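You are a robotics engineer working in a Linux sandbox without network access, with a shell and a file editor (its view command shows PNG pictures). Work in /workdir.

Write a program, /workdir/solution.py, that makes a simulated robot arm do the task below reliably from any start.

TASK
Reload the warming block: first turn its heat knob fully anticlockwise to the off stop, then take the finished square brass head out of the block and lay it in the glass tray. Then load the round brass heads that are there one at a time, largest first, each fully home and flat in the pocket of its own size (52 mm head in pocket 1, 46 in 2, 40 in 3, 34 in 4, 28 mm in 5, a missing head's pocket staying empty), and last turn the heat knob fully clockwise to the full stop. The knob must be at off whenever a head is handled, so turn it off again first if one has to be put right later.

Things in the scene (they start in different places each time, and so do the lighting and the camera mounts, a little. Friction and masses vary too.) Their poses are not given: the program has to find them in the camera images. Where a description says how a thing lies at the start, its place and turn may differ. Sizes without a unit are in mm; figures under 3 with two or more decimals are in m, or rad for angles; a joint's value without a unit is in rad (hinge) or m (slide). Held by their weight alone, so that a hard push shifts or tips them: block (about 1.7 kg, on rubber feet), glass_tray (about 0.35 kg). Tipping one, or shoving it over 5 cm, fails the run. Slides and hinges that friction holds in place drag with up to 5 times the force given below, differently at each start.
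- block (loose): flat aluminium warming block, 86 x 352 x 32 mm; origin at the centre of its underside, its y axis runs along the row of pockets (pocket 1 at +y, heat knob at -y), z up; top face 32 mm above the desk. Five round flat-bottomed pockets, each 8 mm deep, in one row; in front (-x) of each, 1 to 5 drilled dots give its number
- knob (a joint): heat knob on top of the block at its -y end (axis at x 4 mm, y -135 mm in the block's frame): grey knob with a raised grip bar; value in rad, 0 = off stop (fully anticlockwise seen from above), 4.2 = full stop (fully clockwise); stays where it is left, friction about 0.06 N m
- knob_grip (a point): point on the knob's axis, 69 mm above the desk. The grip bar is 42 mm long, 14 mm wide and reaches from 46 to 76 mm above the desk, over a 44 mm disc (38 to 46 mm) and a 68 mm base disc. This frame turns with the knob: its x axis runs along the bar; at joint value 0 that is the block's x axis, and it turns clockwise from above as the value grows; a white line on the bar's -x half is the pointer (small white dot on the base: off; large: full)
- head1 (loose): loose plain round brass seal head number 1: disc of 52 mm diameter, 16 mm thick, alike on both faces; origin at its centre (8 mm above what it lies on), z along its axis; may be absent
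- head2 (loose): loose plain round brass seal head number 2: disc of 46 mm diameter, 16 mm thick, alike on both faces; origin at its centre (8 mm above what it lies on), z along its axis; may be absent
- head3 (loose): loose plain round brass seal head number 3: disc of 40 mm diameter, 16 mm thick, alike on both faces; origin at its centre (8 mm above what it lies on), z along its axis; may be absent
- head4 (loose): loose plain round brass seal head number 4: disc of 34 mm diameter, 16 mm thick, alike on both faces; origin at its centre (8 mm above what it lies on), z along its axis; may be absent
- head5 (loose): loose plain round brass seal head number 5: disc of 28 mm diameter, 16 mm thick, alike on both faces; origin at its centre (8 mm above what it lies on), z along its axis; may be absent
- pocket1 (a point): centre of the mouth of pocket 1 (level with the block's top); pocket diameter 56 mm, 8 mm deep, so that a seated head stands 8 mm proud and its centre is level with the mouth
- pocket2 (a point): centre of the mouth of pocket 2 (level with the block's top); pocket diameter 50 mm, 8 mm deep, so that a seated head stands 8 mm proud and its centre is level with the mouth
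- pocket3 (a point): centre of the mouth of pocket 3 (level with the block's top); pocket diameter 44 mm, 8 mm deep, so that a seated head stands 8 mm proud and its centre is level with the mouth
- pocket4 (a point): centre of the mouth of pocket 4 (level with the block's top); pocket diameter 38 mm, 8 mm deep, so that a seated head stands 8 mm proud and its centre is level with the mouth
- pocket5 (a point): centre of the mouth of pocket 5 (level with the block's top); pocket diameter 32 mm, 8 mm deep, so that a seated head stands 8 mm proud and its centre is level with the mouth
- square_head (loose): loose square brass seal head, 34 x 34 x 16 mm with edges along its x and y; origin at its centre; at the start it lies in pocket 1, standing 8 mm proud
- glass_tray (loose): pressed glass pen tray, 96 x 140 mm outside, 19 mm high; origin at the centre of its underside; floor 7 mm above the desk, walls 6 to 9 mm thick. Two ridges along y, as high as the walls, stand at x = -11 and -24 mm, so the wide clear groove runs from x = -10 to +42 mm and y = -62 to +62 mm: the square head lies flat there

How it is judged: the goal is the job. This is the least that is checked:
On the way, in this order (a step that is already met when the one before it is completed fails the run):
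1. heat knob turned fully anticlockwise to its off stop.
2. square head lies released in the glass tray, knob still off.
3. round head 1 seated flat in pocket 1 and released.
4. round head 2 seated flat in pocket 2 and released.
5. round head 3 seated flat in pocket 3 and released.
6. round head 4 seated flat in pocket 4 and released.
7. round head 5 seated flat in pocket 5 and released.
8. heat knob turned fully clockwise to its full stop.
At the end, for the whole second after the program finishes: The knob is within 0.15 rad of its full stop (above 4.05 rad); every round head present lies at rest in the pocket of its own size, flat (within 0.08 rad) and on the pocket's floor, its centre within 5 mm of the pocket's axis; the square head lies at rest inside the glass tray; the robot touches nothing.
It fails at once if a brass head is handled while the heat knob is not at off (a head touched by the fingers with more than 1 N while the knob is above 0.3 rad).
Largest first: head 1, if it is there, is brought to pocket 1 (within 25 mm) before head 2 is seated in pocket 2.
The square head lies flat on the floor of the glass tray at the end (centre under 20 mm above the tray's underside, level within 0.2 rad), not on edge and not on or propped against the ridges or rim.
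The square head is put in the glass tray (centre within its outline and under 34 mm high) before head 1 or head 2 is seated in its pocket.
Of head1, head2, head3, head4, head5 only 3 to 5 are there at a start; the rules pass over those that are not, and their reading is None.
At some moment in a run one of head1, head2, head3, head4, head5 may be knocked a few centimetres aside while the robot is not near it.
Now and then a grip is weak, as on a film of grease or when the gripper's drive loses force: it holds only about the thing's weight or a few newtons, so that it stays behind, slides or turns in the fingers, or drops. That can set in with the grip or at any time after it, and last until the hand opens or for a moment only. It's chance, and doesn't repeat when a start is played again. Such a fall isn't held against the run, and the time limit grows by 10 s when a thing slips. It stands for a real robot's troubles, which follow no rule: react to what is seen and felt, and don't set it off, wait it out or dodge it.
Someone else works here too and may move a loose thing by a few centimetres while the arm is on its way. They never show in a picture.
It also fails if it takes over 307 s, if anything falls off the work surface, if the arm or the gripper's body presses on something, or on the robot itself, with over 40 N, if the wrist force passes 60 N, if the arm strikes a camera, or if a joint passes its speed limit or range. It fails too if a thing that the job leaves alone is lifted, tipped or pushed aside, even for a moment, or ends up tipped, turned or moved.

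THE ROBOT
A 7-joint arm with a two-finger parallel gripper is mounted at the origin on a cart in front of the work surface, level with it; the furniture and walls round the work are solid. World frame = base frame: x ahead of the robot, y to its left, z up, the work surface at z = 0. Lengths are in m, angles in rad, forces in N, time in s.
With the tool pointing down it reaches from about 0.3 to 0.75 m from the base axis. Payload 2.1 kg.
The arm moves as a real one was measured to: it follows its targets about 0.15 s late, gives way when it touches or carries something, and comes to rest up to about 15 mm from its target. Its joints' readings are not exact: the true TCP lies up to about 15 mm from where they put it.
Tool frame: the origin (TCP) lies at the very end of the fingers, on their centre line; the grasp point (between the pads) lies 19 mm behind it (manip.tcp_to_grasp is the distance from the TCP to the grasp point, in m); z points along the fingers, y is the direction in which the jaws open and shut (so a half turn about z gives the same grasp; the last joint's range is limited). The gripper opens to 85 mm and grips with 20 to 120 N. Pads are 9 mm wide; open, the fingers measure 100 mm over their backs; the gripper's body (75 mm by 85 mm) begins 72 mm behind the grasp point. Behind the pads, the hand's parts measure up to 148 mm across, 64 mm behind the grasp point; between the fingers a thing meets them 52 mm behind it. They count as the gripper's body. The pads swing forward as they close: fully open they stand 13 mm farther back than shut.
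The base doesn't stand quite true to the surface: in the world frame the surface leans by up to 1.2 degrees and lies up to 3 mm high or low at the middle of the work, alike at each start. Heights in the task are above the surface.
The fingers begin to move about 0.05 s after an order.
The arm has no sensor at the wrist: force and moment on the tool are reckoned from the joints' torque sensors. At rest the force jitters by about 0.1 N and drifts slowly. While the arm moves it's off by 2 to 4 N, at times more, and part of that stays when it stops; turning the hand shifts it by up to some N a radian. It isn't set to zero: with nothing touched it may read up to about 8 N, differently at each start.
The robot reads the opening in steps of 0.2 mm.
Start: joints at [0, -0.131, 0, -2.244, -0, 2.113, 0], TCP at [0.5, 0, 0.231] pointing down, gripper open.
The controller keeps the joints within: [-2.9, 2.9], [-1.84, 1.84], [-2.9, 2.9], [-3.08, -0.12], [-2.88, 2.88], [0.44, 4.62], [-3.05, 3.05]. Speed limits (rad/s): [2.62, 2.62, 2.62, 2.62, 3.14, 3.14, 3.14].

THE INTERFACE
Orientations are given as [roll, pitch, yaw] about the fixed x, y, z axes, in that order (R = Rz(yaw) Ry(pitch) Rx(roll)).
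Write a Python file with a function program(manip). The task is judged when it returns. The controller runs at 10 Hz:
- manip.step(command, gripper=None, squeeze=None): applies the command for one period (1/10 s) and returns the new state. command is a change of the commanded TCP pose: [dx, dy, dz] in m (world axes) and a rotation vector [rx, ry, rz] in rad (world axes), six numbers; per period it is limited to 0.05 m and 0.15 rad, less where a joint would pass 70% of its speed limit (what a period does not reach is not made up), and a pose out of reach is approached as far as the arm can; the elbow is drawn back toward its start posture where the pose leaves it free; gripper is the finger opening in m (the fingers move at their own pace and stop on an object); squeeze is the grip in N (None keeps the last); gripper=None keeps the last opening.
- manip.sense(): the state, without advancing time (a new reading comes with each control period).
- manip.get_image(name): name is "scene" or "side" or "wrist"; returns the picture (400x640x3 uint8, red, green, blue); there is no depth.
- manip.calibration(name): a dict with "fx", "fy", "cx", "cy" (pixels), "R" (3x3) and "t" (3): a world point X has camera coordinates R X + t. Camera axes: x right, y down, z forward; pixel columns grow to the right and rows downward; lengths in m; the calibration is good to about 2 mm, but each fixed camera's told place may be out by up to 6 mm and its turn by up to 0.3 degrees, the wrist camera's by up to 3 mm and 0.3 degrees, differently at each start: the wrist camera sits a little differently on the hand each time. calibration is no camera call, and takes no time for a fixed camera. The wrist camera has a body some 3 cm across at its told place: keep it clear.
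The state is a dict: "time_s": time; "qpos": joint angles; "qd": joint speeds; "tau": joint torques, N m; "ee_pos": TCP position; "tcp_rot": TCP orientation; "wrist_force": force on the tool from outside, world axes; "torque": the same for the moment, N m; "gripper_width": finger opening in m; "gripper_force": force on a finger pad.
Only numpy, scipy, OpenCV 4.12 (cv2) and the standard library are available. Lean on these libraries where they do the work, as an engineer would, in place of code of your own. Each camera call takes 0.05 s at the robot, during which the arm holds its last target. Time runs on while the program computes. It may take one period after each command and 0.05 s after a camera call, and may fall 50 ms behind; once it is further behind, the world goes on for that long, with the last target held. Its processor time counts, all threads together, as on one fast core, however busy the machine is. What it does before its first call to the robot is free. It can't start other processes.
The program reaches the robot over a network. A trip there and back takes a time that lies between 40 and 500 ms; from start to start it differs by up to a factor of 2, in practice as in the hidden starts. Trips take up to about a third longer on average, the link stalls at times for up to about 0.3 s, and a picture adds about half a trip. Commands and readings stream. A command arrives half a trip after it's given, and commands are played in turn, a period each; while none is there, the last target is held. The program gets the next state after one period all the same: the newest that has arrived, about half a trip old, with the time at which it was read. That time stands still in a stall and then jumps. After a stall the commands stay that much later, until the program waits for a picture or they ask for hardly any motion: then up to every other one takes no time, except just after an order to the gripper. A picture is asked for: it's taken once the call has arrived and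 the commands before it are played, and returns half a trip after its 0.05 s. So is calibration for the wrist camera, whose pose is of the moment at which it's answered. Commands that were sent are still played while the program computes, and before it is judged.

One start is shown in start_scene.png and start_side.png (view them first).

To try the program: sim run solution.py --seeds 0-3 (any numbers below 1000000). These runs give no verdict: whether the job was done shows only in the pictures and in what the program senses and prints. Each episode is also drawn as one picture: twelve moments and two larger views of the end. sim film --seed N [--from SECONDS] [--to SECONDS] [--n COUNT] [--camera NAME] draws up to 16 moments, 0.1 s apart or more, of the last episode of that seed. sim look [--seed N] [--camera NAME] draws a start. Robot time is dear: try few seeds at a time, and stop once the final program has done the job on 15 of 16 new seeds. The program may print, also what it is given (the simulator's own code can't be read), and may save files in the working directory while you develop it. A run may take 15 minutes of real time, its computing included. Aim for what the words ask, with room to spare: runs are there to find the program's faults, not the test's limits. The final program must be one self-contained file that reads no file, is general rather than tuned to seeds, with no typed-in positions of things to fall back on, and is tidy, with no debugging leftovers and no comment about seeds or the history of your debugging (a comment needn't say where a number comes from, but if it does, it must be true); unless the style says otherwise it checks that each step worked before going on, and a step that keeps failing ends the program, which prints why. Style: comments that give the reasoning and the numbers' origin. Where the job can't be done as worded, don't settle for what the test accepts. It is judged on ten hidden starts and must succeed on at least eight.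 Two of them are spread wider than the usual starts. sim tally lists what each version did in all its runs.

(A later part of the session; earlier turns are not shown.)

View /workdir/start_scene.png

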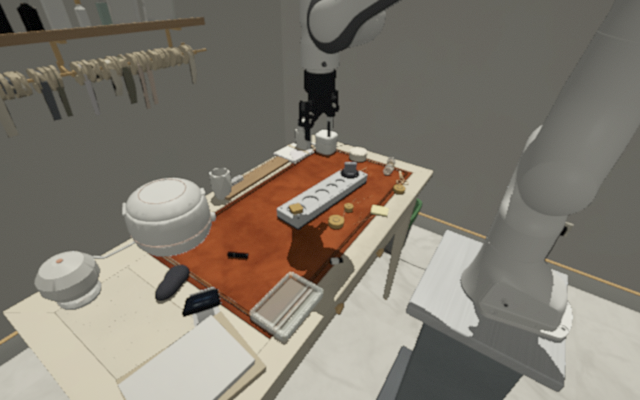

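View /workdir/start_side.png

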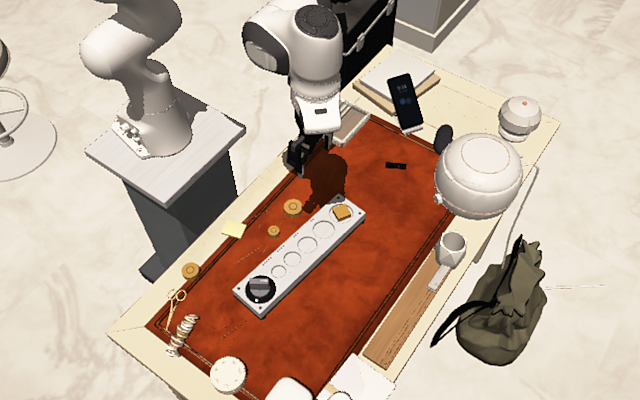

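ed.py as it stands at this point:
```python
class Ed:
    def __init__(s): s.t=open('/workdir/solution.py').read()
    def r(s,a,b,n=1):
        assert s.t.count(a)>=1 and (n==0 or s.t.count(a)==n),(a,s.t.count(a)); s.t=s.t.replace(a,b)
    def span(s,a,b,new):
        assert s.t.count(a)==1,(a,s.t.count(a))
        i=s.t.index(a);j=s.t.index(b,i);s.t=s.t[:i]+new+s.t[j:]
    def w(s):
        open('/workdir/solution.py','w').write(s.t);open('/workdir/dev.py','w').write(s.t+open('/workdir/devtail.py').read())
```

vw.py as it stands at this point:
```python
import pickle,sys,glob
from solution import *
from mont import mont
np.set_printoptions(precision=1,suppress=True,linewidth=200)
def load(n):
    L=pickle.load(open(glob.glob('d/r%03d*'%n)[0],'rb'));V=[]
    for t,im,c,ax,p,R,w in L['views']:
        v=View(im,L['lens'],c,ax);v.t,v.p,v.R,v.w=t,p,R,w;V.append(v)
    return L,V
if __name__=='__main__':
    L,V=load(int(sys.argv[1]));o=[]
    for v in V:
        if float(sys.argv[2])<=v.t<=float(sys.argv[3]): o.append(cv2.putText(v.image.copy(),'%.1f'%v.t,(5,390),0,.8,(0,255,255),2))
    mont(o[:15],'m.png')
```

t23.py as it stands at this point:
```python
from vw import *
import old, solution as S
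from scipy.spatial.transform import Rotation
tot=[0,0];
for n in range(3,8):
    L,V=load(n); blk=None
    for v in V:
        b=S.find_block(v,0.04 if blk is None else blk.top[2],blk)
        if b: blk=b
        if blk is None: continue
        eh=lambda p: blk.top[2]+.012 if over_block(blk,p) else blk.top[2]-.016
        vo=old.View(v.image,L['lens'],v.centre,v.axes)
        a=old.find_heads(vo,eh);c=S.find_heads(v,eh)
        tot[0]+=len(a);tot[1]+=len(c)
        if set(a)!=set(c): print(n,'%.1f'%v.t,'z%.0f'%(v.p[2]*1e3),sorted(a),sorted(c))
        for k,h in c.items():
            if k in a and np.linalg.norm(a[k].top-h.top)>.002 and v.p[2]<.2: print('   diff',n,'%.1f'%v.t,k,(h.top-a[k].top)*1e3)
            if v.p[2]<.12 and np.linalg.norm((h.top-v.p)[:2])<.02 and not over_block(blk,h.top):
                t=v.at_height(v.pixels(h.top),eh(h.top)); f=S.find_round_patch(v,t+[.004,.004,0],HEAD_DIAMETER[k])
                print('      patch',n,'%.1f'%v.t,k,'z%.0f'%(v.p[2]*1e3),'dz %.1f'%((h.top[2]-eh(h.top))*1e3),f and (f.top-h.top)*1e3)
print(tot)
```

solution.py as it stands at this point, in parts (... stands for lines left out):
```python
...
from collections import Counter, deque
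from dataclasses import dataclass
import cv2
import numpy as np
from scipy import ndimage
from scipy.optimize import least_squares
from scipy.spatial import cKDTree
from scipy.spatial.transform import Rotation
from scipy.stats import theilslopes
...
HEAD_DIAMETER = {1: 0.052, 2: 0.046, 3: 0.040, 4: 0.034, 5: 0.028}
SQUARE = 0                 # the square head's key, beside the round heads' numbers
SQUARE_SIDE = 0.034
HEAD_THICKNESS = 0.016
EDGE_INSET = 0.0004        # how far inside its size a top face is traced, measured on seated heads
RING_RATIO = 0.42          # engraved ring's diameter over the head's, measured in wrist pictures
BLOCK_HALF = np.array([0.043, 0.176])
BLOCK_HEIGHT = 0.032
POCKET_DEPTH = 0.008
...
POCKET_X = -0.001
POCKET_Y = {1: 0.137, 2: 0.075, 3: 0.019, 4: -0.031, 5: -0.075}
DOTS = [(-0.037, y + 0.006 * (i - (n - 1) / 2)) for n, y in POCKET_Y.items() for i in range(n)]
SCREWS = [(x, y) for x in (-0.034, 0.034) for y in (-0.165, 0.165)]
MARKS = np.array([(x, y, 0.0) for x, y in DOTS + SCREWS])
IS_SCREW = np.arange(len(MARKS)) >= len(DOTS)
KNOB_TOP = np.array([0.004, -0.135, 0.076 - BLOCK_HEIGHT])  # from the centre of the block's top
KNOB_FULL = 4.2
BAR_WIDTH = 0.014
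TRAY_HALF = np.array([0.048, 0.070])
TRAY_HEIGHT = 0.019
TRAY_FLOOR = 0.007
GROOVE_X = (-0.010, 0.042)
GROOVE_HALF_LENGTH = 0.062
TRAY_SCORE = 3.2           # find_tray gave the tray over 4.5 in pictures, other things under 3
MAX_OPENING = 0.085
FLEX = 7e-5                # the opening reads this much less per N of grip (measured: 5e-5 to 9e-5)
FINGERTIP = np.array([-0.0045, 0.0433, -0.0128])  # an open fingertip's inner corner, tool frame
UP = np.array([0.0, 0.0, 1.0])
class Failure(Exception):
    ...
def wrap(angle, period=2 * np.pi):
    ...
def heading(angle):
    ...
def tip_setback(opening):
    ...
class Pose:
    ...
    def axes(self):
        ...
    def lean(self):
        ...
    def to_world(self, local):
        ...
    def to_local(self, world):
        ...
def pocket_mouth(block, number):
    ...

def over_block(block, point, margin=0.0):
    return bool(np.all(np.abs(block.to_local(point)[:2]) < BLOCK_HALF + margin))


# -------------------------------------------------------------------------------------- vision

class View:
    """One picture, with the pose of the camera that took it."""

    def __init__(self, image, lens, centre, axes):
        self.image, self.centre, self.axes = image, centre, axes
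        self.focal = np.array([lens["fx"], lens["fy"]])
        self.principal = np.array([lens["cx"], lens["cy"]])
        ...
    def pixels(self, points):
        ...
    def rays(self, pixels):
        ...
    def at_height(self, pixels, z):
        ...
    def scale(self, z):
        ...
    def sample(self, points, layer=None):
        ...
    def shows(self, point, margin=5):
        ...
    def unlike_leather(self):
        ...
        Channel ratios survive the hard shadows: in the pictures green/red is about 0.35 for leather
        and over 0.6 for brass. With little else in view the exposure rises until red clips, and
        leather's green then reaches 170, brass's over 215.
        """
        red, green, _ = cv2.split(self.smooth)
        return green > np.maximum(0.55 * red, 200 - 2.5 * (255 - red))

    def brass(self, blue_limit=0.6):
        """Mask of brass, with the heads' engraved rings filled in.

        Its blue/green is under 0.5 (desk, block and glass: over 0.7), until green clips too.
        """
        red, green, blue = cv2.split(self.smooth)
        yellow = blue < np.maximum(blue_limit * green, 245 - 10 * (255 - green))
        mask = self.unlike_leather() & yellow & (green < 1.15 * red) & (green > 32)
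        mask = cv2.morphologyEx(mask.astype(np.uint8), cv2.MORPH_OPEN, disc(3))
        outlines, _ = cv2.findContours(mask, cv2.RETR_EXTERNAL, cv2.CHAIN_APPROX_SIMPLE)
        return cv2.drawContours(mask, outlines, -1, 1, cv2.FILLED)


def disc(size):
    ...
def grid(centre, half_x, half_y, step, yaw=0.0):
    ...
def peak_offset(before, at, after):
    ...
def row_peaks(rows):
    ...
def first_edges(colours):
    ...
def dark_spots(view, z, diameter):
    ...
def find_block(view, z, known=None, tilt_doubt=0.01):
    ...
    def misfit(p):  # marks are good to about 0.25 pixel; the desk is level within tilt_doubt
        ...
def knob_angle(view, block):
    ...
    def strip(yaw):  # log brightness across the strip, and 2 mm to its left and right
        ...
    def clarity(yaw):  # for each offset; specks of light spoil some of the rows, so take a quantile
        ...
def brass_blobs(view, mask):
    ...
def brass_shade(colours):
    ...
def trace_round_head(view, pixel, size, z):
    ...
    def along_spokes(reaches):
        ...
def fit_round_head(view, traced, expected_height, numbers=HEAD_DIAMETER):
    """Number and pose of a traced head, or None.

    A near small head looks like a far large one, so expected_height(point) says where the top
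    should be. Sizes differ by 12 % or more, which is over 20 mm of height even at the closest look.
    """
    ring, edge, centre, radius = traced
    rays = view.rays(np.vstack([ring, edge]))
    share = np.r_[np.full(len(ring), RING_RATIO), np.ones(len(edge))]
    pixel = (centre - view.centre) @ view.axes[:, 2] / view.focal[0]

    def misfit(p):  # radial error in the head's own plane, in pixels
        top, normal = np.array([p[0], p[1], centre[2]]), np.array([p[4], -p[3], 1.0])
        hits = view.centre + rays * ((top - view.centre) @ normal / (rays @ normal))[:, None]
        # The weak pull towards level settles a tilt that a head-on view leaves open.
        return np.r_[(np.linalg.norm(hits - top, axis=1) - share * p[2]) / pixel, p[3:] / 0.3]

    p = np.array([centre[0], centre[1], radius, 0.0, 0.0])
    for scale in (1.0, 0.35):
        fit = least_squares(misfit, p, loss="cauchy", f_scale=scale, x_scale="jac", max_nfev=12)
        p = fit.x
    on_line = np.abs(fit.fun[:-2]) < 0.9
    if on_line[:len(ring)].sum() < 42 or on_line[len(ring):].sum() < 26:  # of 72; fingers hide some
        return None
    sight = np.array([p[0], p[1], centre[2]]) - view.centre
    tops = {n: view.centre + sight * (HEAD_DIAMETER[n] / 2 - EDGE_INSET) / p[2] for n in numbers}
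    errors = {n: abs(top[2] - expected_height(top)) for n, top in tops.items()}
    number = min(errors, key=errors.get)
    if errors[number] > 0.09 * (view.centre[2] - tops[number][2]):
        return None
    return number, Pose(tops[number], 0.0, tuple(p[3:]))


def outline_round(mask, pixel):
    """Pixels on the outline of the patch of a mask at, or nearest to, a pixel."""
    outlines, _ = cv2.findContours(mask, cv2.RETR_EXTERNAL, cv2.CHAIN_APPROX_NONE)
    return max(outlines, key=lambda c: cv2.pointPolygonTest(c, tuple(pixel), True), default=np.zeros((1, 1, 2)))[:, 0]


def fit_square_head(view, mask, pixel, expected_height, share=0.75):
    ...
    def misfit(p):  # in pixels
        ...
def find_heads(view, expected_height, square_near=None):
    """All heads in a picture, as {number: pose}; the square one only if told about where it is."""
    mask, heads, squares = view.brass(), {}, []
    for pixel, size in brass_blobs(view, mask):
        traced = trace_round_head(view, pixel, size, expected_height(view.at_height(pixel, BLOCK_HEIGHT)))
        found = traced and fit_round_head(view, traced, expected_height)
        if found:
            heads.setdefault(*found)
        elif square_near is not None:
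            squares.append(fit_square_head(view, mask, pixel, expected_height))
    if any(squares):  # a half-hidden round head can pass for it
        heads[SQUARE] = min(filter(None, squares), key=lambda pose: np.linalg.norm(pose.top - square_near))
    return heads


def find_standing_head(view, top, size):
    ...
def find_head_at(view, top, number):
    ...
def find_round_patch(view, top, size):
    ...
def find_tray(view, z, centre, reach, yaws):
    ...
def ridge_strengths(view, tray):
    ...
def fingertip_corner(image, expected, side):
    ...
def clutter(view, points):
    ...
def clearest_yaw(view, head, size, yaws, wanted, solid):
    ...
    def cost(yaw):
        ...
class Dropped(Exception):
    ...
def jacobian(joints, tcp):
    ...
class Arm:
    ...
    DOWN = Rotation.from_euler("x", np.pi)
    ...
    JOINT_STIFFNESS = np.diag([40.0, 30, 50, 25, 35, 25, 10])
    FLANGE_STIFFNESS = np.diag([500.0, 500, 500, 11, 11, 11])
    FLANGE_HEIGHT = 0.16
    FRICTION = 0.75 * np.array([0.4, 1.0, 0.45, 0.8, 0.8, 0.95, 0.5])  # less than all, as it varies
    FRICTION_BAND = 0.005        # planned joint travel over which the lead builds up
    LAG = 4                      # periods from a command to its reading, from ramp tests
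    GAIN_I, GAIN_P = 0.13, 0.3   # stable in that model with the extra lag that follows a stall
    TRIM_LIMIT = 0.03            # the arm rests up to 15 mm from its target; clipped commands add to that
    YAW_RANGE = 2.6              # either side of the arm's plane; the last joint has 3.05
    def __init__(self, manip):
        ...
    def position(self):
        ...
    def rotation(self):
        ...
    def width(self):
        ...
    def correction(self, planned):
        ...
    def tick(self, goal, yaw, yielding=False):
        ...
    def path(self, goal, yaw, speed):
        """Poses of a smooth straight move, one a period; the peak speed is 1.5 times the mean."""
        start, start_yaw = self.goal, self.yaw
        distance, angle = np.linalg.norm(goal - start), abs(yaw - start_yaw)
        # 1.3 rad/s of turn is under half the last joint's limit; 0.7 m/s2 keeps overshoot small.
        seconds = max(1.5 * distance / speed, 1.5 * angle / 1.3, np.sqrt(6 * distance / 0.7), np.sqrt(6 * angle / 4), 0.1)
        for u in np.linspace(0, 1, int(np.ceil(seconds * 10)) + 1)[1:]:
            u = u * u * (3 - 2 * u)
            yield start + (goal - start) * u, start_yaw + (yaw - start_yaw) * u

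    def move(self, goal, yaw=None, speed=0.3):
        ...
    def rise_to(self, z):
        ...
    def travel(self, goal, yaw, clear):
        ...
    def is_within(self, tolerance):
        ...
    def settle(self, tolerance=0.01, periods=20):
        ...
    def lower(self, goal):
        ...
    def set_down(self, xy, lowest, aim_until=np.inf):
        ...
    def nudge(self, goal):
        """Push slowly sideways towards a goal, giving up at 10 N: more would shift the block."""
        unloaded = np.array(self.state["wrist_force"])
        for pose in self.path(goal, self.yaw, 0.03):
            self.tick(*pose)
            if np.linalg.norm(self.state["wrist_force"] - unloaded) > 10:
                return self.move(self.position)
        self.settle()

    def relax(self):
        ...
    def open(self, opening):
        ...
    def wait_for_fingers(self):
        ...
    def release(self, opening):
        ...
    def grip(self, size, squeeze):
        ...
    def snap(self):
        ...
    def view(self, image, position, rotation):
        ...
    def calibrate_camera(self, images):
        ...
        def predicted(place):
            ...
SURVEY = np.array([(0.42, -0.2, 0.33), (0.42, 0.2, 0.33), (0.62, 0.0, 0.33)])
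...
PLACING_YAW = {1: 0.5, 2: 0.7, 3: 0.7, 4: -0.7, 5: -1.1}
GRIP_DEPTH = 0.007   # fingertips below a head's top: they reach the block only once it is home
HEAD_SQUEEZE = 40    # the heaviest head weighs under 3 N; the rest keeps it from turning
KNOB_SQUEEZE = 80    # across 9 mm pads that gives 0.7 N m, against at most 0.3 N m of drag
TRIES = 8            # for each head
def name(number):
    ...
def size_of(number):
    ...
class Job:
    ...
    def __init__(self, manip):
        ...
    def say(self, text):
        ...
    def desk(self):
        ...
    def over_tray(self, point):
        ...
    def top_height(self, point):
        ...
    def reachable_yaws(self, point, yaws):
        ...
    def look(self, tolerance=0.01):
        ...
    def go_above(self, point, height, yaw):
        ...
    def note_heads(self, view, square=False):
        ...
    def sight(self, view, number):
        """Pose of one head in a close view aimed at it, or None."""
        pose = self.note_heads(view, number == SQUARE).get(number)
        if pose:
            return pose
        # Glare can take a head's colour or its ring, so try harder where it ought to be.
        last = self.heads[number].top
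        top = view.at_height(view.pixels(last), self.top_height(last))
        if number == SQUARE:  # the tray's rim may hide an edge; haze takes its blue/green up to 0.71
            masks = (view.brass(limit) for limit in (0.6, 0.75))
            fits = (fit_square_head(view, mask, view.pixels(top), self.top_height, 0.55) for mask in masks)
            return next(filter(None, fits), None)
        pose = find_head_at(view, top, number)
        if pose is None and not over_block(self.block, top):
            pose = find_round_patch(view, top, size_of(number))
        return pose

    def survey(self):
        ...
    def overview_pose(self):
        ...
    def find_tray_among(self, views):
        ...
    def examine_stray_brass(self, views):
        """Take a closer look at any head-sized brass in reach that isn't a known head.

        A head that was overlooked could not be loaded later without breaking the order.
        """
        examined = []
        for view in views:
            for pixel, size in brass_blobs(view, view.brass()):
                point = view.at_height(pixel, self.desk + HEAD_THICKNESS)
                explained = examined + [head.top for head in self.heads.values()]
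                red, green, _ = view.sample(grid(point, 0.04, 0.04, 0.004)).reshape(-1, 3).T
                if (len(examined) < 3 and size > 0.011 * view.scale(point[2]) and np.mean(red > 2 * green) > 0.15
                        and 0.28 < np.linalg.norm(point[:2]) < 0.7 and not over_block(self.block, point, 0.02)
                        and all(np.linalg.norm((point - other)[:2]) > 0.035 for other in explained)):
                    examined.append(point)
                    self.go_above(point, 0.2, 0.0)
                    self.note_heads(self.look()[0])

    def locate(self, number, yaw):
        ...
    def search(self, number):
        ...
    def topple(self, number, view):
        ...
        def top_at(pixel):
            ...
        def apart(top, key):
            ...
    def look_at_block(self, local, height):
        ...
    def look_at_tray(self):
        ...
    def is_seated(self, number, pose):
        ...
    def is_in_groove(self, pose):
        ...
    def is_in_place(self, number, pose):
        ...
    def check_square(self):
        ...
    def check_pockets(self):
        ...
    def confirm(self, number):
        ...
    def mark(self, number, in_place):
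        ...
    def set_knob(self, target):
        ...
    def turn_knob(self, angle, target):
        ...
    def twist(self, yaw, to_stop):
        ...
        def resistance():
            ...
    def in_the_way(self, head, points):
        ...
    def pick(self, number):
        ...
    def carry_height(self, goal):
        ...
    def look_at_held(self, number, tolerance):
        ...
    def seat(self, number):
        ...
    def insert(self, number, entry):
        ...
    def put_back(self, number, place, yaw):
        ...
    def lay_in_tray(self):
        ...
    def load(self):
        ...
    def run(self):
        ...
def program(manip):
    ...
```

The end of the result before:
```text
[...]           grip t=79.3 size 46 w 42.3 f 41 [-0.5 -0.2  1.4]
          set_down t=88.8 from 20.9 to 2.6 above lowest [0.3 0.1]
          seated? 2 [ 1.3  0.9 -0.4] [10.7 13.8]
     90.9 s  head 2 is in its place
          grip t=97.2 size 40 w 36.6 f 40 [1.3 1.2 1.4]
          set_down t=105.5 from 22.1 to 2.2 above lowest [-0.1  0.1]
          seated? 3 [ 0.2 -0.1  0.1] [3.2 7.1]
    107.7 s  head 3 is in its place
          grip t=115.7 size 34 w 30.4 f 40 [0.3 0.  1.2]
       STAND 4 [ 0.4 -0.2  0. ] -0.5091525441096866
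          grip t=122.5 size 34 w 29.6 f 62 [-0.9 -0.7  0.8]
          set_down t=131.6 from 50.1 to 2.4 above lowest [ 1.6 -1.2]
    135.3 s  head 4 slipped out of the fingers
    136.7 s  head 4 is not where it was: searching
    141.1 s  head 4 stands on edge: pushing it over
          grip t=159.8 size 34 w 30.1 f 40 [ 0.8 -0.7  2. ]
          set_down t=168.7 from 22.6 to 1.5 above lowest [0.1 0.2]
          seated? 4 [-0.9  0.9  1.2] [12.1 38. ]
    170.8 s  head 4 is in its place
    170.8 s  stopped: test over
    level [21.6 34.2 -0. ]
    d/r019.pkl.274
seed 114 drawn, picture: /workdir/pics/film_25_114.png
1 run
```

```bash
cd /workdir && cat > e38.py <<'E'
from ed import Ed
e=Ed()
e.r('''        seconds = max(1.5 * distance / speed, 1.5 * angle / 1.3, np.sqrt(6 * distance / 0.7), np.sqrt(6 * angle / 4), 0.1)
''','''        seconds = max(0.1, 1.5 * distance / speed, 1.5 * angle / 1.3,
                      np.sqrt(6 * distance / 0.7), np.sqrt(6 * angle / 4))
''')
e.r("giving up at 10 N: more would shift the block","giving up at 10 N so as not to shift the block")
e.r("which is over 20 mm of height even","which is over 15 mm of height even")
e.w()
E
python3 e38.py; python3 - <<'E'
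import ast,re
s=open('/workdir/solution.py').read();t=ast.parse(s)
names=[n.name for n in ast.walk(t) if isinstance(n,(ast.FunctionDef,ast.ClassDef))]+[x.id for n in ast.walk(t) if isinstance(n,ast.Assign) for x in n.targets if isinstance(x,ast.Name)]
print([n for n in set(names) if len(re.findall(r'\b'+n+r'\b',s))<2],len(s.splitlines()))
E
sim run solution.py --seeds 200-203
```

```text
['program'] 1426
seed 200: ran (156.37 s, 1.33 s of it while the program computed)
  peaks (forces smoothed over 0.04 s; joint_speed as a share of its limit): {'wrist_N': 10.72, 'joint_speed': 0.39}
  printed:
     10.6 s  found the block, the tray and heads [1, 2, 3, 4, 5]
     12.8 s  the knob is at 1.56 rad
     23.5 s  the knob is at -0.01 rad
     43.2 s  the square head is in its place
     59.7 s  head 1 is in its place
     74.4 s  head 2 is in its place
     91.0 s  head 3 is in its place
    105.3 s  head 4 is in its place
    122.5 s  head 5 is in its place
    126.6 s  head 4 is in its place
    128.0 s  the knob is at 0.00 rad
    147.9 s  the knob is at 4.21 rad
    152.2 s  the square head is in its place
    155.0 s  finished
seed 201: ran (12.48 s, 0.41 s of it while the program computed)
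  peaks (forces smoothed over 0.04 s; joint_speed as a share of its limit): {'wrist_N': 1.1, 'joint_speed': 0.22}; upsets: ['head2 knocked at 10.5 s']
  printed:
     10.8 s  stopped: there should be at least three round heads, but I see only [1, 2]
seed 202: ran (158.81 s, 1.66 s of it while the program computed)
  peaks (forces smoothed over 0.04 s; joint_speed as a share of its limit): {'wrist_N': 9.7, 'joint_speed': 0.4}; upsets: ['head1 knocked at 32.6 s']
  printed:
     10.8 s  found the block, the tray and heads [1, 2, 4, 5]
     12.9 s  the knob is at 1.40 rad
     22.4 s  the knob is at 0.00 rad
     30.3 s  bad grip on the square head: 33 mm, 15 N
     36.8 s  the square head slipped out of the fingers
     42.1 s  bad grip on the square head: 33 mm, 14 N
     58.5 s  the square head is in its place
     76.4 s  head 1 is in its place
     96.4 s  head 2 is in its place
    110.5 s  head 4 is in its place
    126.8 s  head 5 is not in its place
    127.9 s  head 5 is in its place
    131.5 s  the knob is at -0.00 rad
    150.9 s  the knob is at 4.20 rad
    154.5 s  the square head is in its place
    157.4 s  finished
seed 203: ran (162.23 s, 1.31 s of it while the program computed)
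  peaks (forces smoothed over 0.04 s; joint_speed as a share of its limit): {'wrist_N': 10.43, 'joint_speed': 0.49}; upsets: ['head5 knocked at 14.2 s', 'glass_tray was moved 23 mm at 36.0 s']
  printed:
     10.8 s  fingertips not made out: using the camera's told place
     10.8 s  found the block, the tray and heads [1, 2, 3, 4, 5]
     13.6 s  the knob is at 1.55 rad
     25.6 s  the knob is at -0.01 rad
     45.1 s  the square head is in its place
     60.0 s  head 1 is in its place
     77.3 s  head 2 is in its place
     96.9 s  head 3 is in its place
    111.6 s  head 4 is in its place
    129.2 s  head 5 is in its place
    133.3 s  the knob is at -0.00 rad
    152.9 s  the knob is at 4.21 rad
    157.5 s  the square head is in its place
    160.8 s  finished
seed 200 drawn, picture: /workdir/pics/film_29_200.png
seed 201 drawn, picture: /workdir/pics/film_29_201.png
seed 202 drawn, picture: /workdir/pics/film_29_202.png
seed 203 drawn, picture: /workdir/pics/film_29_203.png
4 run
```

```bash
cd /workdir && grep -o '^ *def [a-z_]*' solution.py | sort | uniq -d; cat > sv.py <<'E'

def run(self):
    self.survey()
Job.run=run
E
cat dev.py sv.py > devs.py; sim run devs.py --seeds 201 | tail -5; python3 vw.py 20 0 20
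```

View /workdir/m.png

View /workdir/pics/film_29_201.png

```text
    def __init__
    def misfit
     10.8 s  stopped: there should be at least three round heads, but I see only [1, 2]
    level [19.1 31.1 -0. ]
    d/r020.pkl.760
seed 201 drawn, picture: /workdir/pics/film_30_201.png
1 run
```

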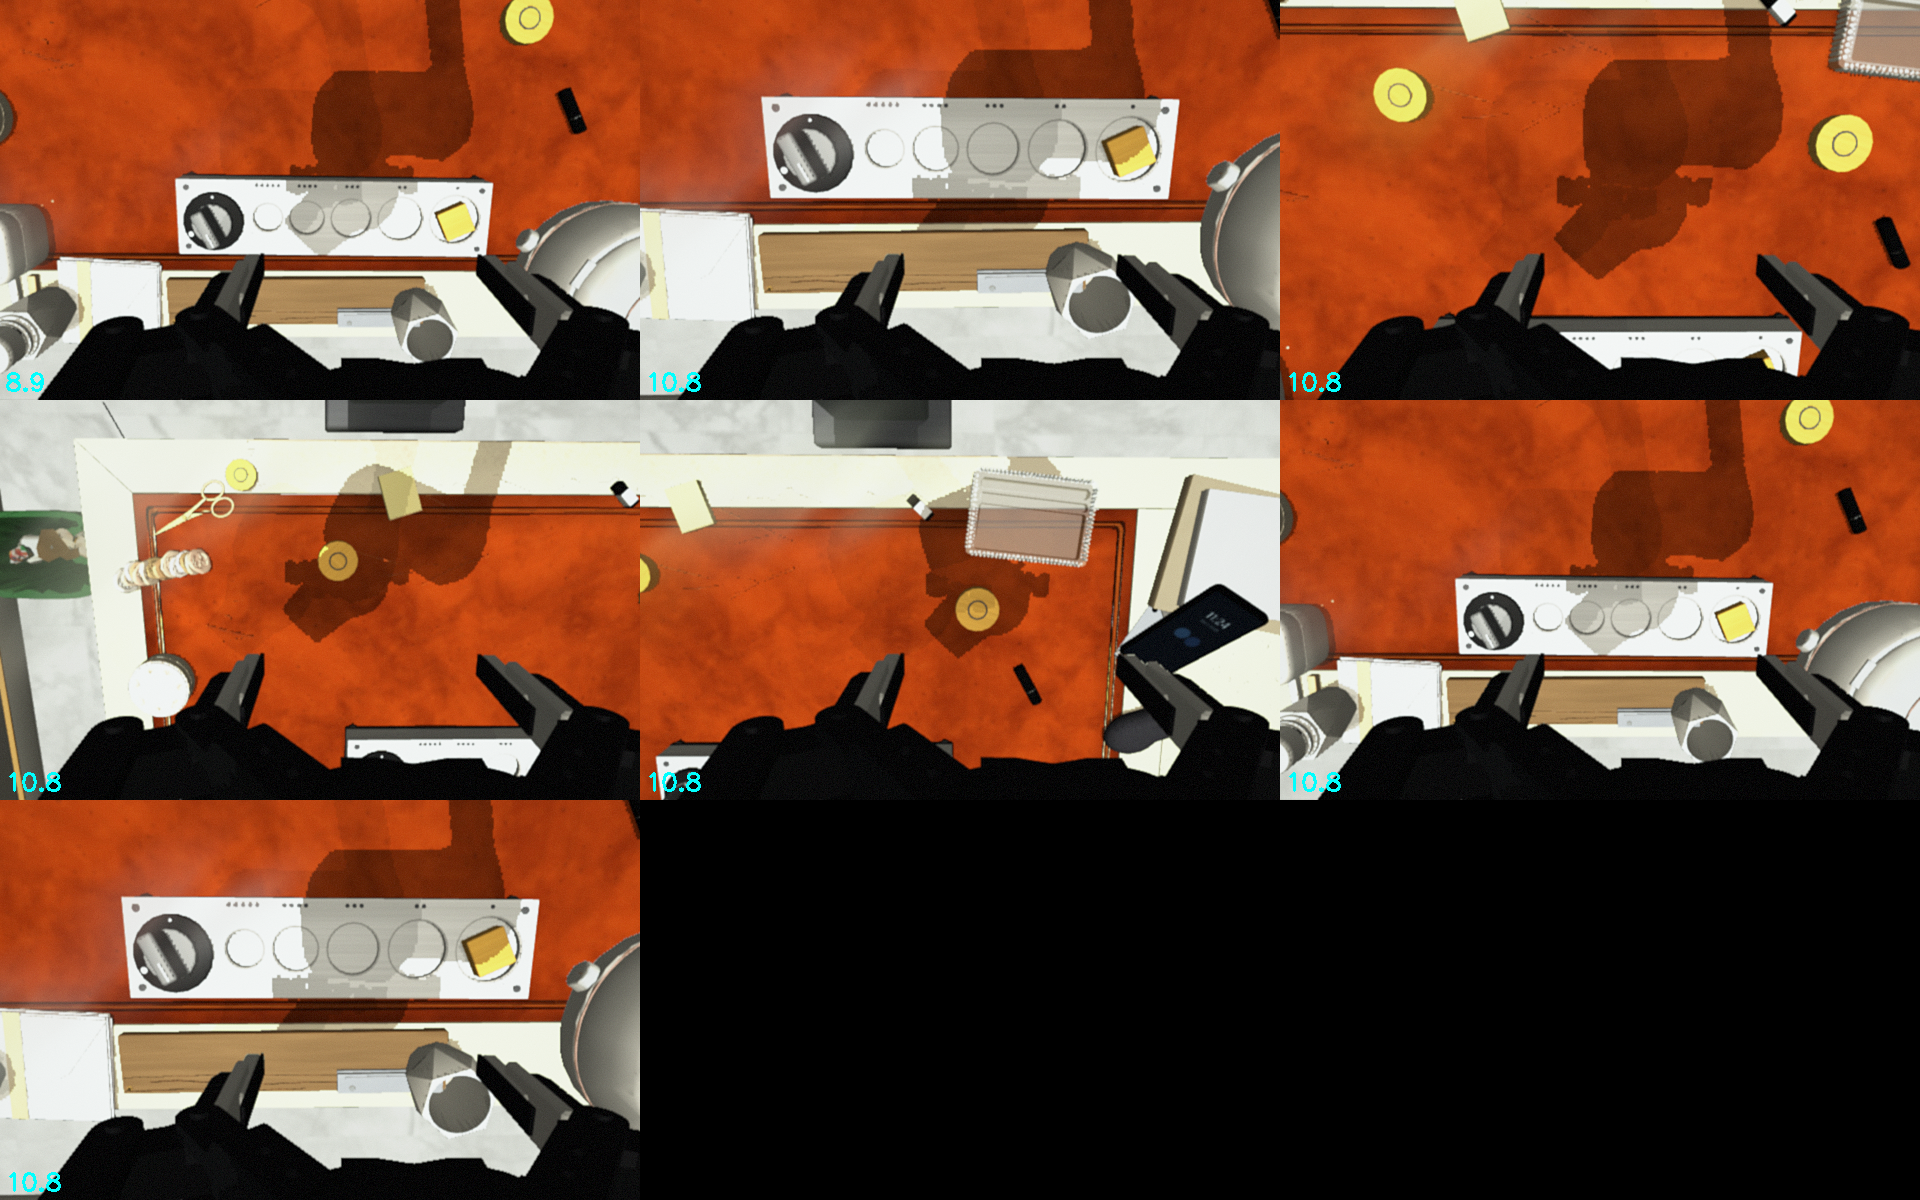

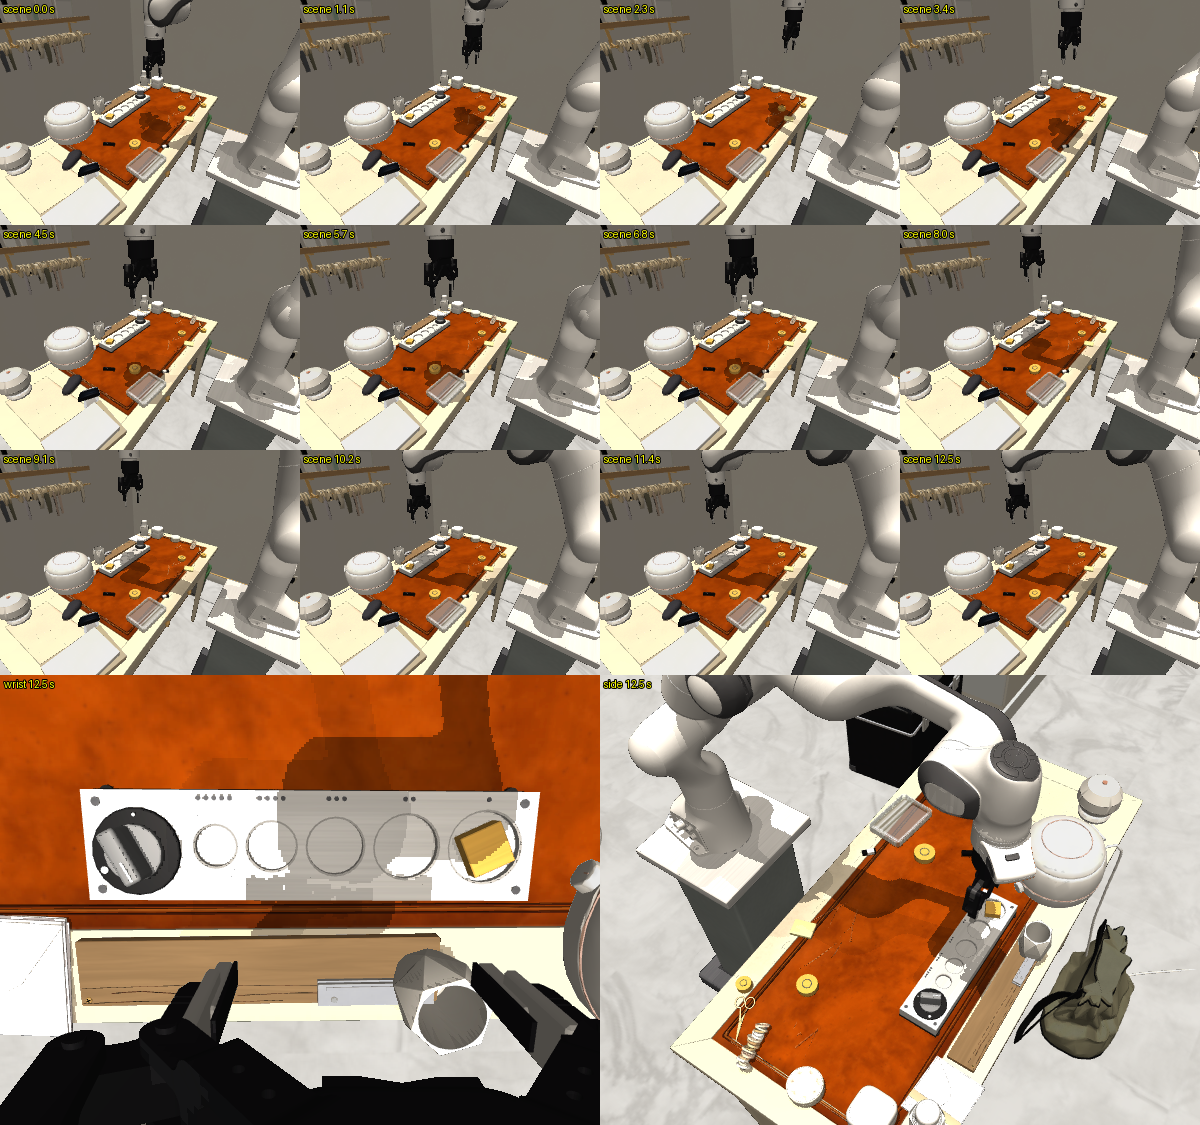

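```bash
cd /workdir && cat > t27.py <<'E'
from vw import *
L,V=load(20);v=V[3]
print(v.smooth[75,222:260:3].T)
for lim in (.6,.75):
  for px,r in brass_blobs(v,v.brass(lim)):
    tr=trace_round_head(v,px,r,.02);print(lim,px,round(r,1),v.at_height(px,.02)*1e3,tr and fit_round_head(v,tr,lambda p:.02))
mont([v.image,np.dstack([v.brass()*255,v.brass(.7)*255,v.brass(.8)*255])],'m.png')
E
python3 t27.py
```

View /workdir/m.png

```text
[[240.8 232.2 241.1 240.6 217.6 240.9 240.7 241.1 206.1 238.2 239.9 214.5 206.7]
 [243.7 235.1 243.6 243.4 221.1 244.  243.5 243.5 208.6 239.2 242.3 216.4 203. ]
 [234.4 187.8 134.7 135.9 136.6 141.2 143.5 142.7 131.4 138.2 148.  121.1 180.5]]
0.6 [337. 160.] 19.6 [ 418.2 -195.2   20. ] (2, Pose(top=array([ 0.4, -0.2,  0. ]), yaw=0.0, tilt=(np.float64(-0.013649028615534974), np.float64(-0.0063593941800829815))))
0.75 [337. 160.] 19.6 [ 418.2 -195.2   20. ] (2, Pose(top=array([ 0.4, -0.2,  0. ]), yaw=0.0, tilt=(np.float64(-0.013649028615534974), np.float64(-0.0063593941800829815))))
0.75 [400.  96.] 18.2 [ 346.1 -125.    20. ] None
0.75 [241.  75.] 14.8 [ 323.9 -302.1   20. ] (4, Pose(top=array([ 0.3, -0.3,  0. ]), yaw=0.0, tilt=(np.float64(0.0734472923112962), np.float64(-0.039529685089204625))))
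0.75 [ 50. 147.] 11.9 [ 403.  -520.7   20. ] None
0.75 [244. 103.] 9.9 [ 354.  -299.9   20. ] None
0.75 [153. 170.] 7.1 [ 429.5 -407.1   20. ] None
```

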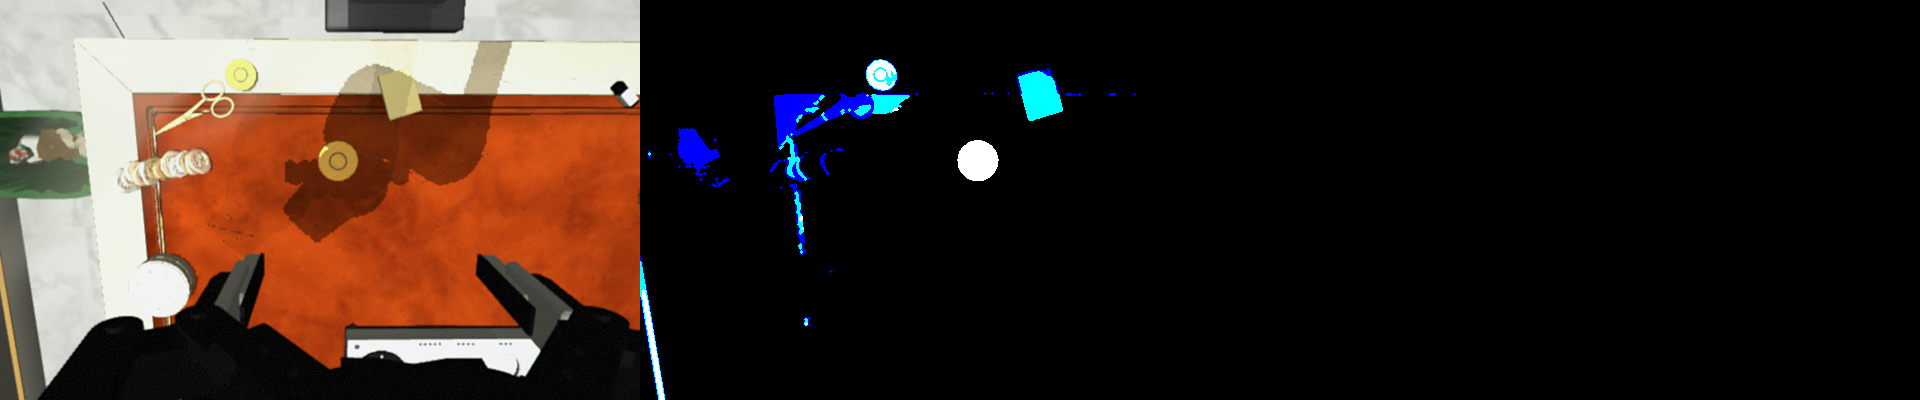

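```bash
cd /workdir && cp solution.py old.py && cat > e39.py <<'E'
from ed import Ed
e=Ed()
e.span('    def brass(self, blue','        mask = cv2.morphologyEx(mask.astype','''    def brass(self, blue_limit):
        """Mask of brass, with the heads' engraved rings filled in; see BLUE_LIMITS."""
        red, green, blue = cv2.split(self.smooth)
        yellow = blue < np.maximum(blue_limit * green, 245 - 10 * (255 - green))  # blue rises once green clips
        # Haze pales the leather but keeps its hue: by this measure 0.3, where brass has over 0.5.
        yellow &= green - blue > 0.4 * (red - blue)
        mask = self.unlike_leather() & yellow & (green < 1.15 * red) & (green > 32)
''')
e.r('''class View:''','''# Brass has a blue/green of under 0.5 in the pictures, and desk, block and glass of over 0.7. Haze
# from bright things nearby takes brass up to 0.71, so a looser limit is tried after the first.
BLUE_LIMITS = (0.6, 0.75)


class View:''')
e.span('''    mask, heads, squares = view.brass(), {}, []''','''    if any(squares)''','''    heads, squares, explained = {}, [], []
    for limit in BLUE_LIMITS:
        mask = view.brass(limit)
        for pixel, size in brass_blobs(view, mask):
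            if any(np.linalg.norm(pixel - other) < size for other in explained):
                continue
            traced = trace_round_head(view, pixel, size, expected_height(view.at_height(pixel, BLOCK_HEIGHT)))
            found = traced and fit_round_head(view, traced, expected_height)
            if found:
                heads.setdefault(*found)
                explained.append(pixel)
            elif square_near is not None:
                squares.append(fit_square_head(view, mask, pixel, expected_height))
''')
e.r('''    if any(squares):  # a half-hidden round head can pass for it
        heads[SQUARE] = min(filter(None, squares), key=lambda pose: np.linalg.norm(pose.top - square_near))
''','''    squares = [pose for pose in squares if pose]
    if squares:  # a half-hidden round head can pass for it, so take the first fit of the nearest thing
        distances = np.array([np.linalg.norm(pose.top - square_near) for pose in squares])
        heads[SQUARE] = squares[np.argmax(distances < distances.min() + 0.01)]
''')
e.r('''        if number == SQUARE:  # the tray's rim may hide an edge; haze takes its blue/green up to 0.71
            masks = (view.brass(limit) for limit in (0.6, 0.75))
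''','''        if number == SQUARE:  # the tray's rim may hide an edge
            masks = map(view.brass, BLUE_LIMITS)
''')
e.r('''def outline_round(''','''def round_patches(view):
    """Pixels of head-sized patches of brass that stand mostly free, whether or not a ring shows."""
    around = heading(np.linspace(0, 2 * np.pi, 24, endpoint=False))[None]
    for limit in BLUE_LIMITS:
        mask = view.brass(limit)
        for pixel, size in brass_blobs(view, mask):
            radius = size / view.scale(HEAD_THICKNESS)
            beyond = view.sample(view.at_height(pixel, HEAD_THICKNESS) + 1.25 * radius * around, mask)
            if 0.011 < radius < 0.032 and beyond.mean() < 0.4:
                yield pixel


def outline_round(''')
e.span('''            for pixel, size in brass_blobs(view, view.brass()):
                point''','''                    examined.append(point)''','''            for pixel in round_patches(view):
                point = view.at_height(pixel, self.desk + HEAD_THICKNESS)
                explained = examined + [head.top for head in self.heads.values()]
                if (len(examined) < 4 and 0.28 < np.linalg.norm(point[:2]) < 0.72
                        and self.block.to_local(point)[0] < 0.1 and not over_block(self.block, point, 0.012)
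                        and all(np.linalg.norm((point - other)[:2]) > 0.028 for other in explained)):
'''.replace("self.block.to_local(point)[0] < 0.1 and ",""))
e.w()
E
python3 e39.py; grep -n 'brass()' solution.py; sed -i 's/range(3,8)/range(3,21)/' t23.py; python3 t23.py | grep -v patch
cat > sv.py <<'E'

def run(self):
    self.survey();print({n:(h.top*1e3).round() for n,h in self.heads.items()},'block',self.block.top*1e3,round(self.block.yaw,2),'tray',self.tray.top*1e3,round(self.tray.yaw,2))
Job.run=run
E
cat dev.py sv.py > devs.py
```

```text
3 119.8 z114 [1, 2, 5] [1, 2, 4, 5]
6 30.0 z129 [2, 3] [1, 2, 3]
6 72.5 z108 [2] [2, 4]
6 129.1 z111 [5] [2, 5]
6 133.7 z107 [5] [2, 5]
6 138.9 z108 [5] [2, 5]
6 143.9 z107 [5] [2, 5]
6 153.4 z108 [5] [2, 5]
7 97.3 z75 [2] [2, 4]
7 98.4 z63 [2] [2, 4]
7 105.3 z111 [2, 4] [2, 3, 4]
10 13.7 z129 [5] [2, 5]
11 65.3 z59 [] [1]
11 69.9 z114 [1] [1, 3]
11 148.8 z118 [4] [3, 4]
11 163.9 z117 [4] [3, 4]
12 13.3 z128 [] [1]
12 37.5 z111 [5] [4, 5]
12 94.4 z110 [] [4]
13 34.9 z60 [] [2]
13 64.2 z109 [] [2]
14 29.1 z130 [] [3]
15 36.9 z107 [2] [2, 3]
15 58.5 z101 [2] [2, 3]
16 35.4 z60 [] [5]
17 11.1 z231 [3, 5] [2, 3, 5]
17 11.1 z231 [3, 5] [2, 3, 5]
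18 68.8 z38 [2] [2, 4]
18 132.3 z260 [] [5]
19 69.0 z38 [2] [2, 4]
19 152.2 z106 [4] [4, 5]
20 10.8 z330 [2] [2, 4]
[1295, 1327]
```

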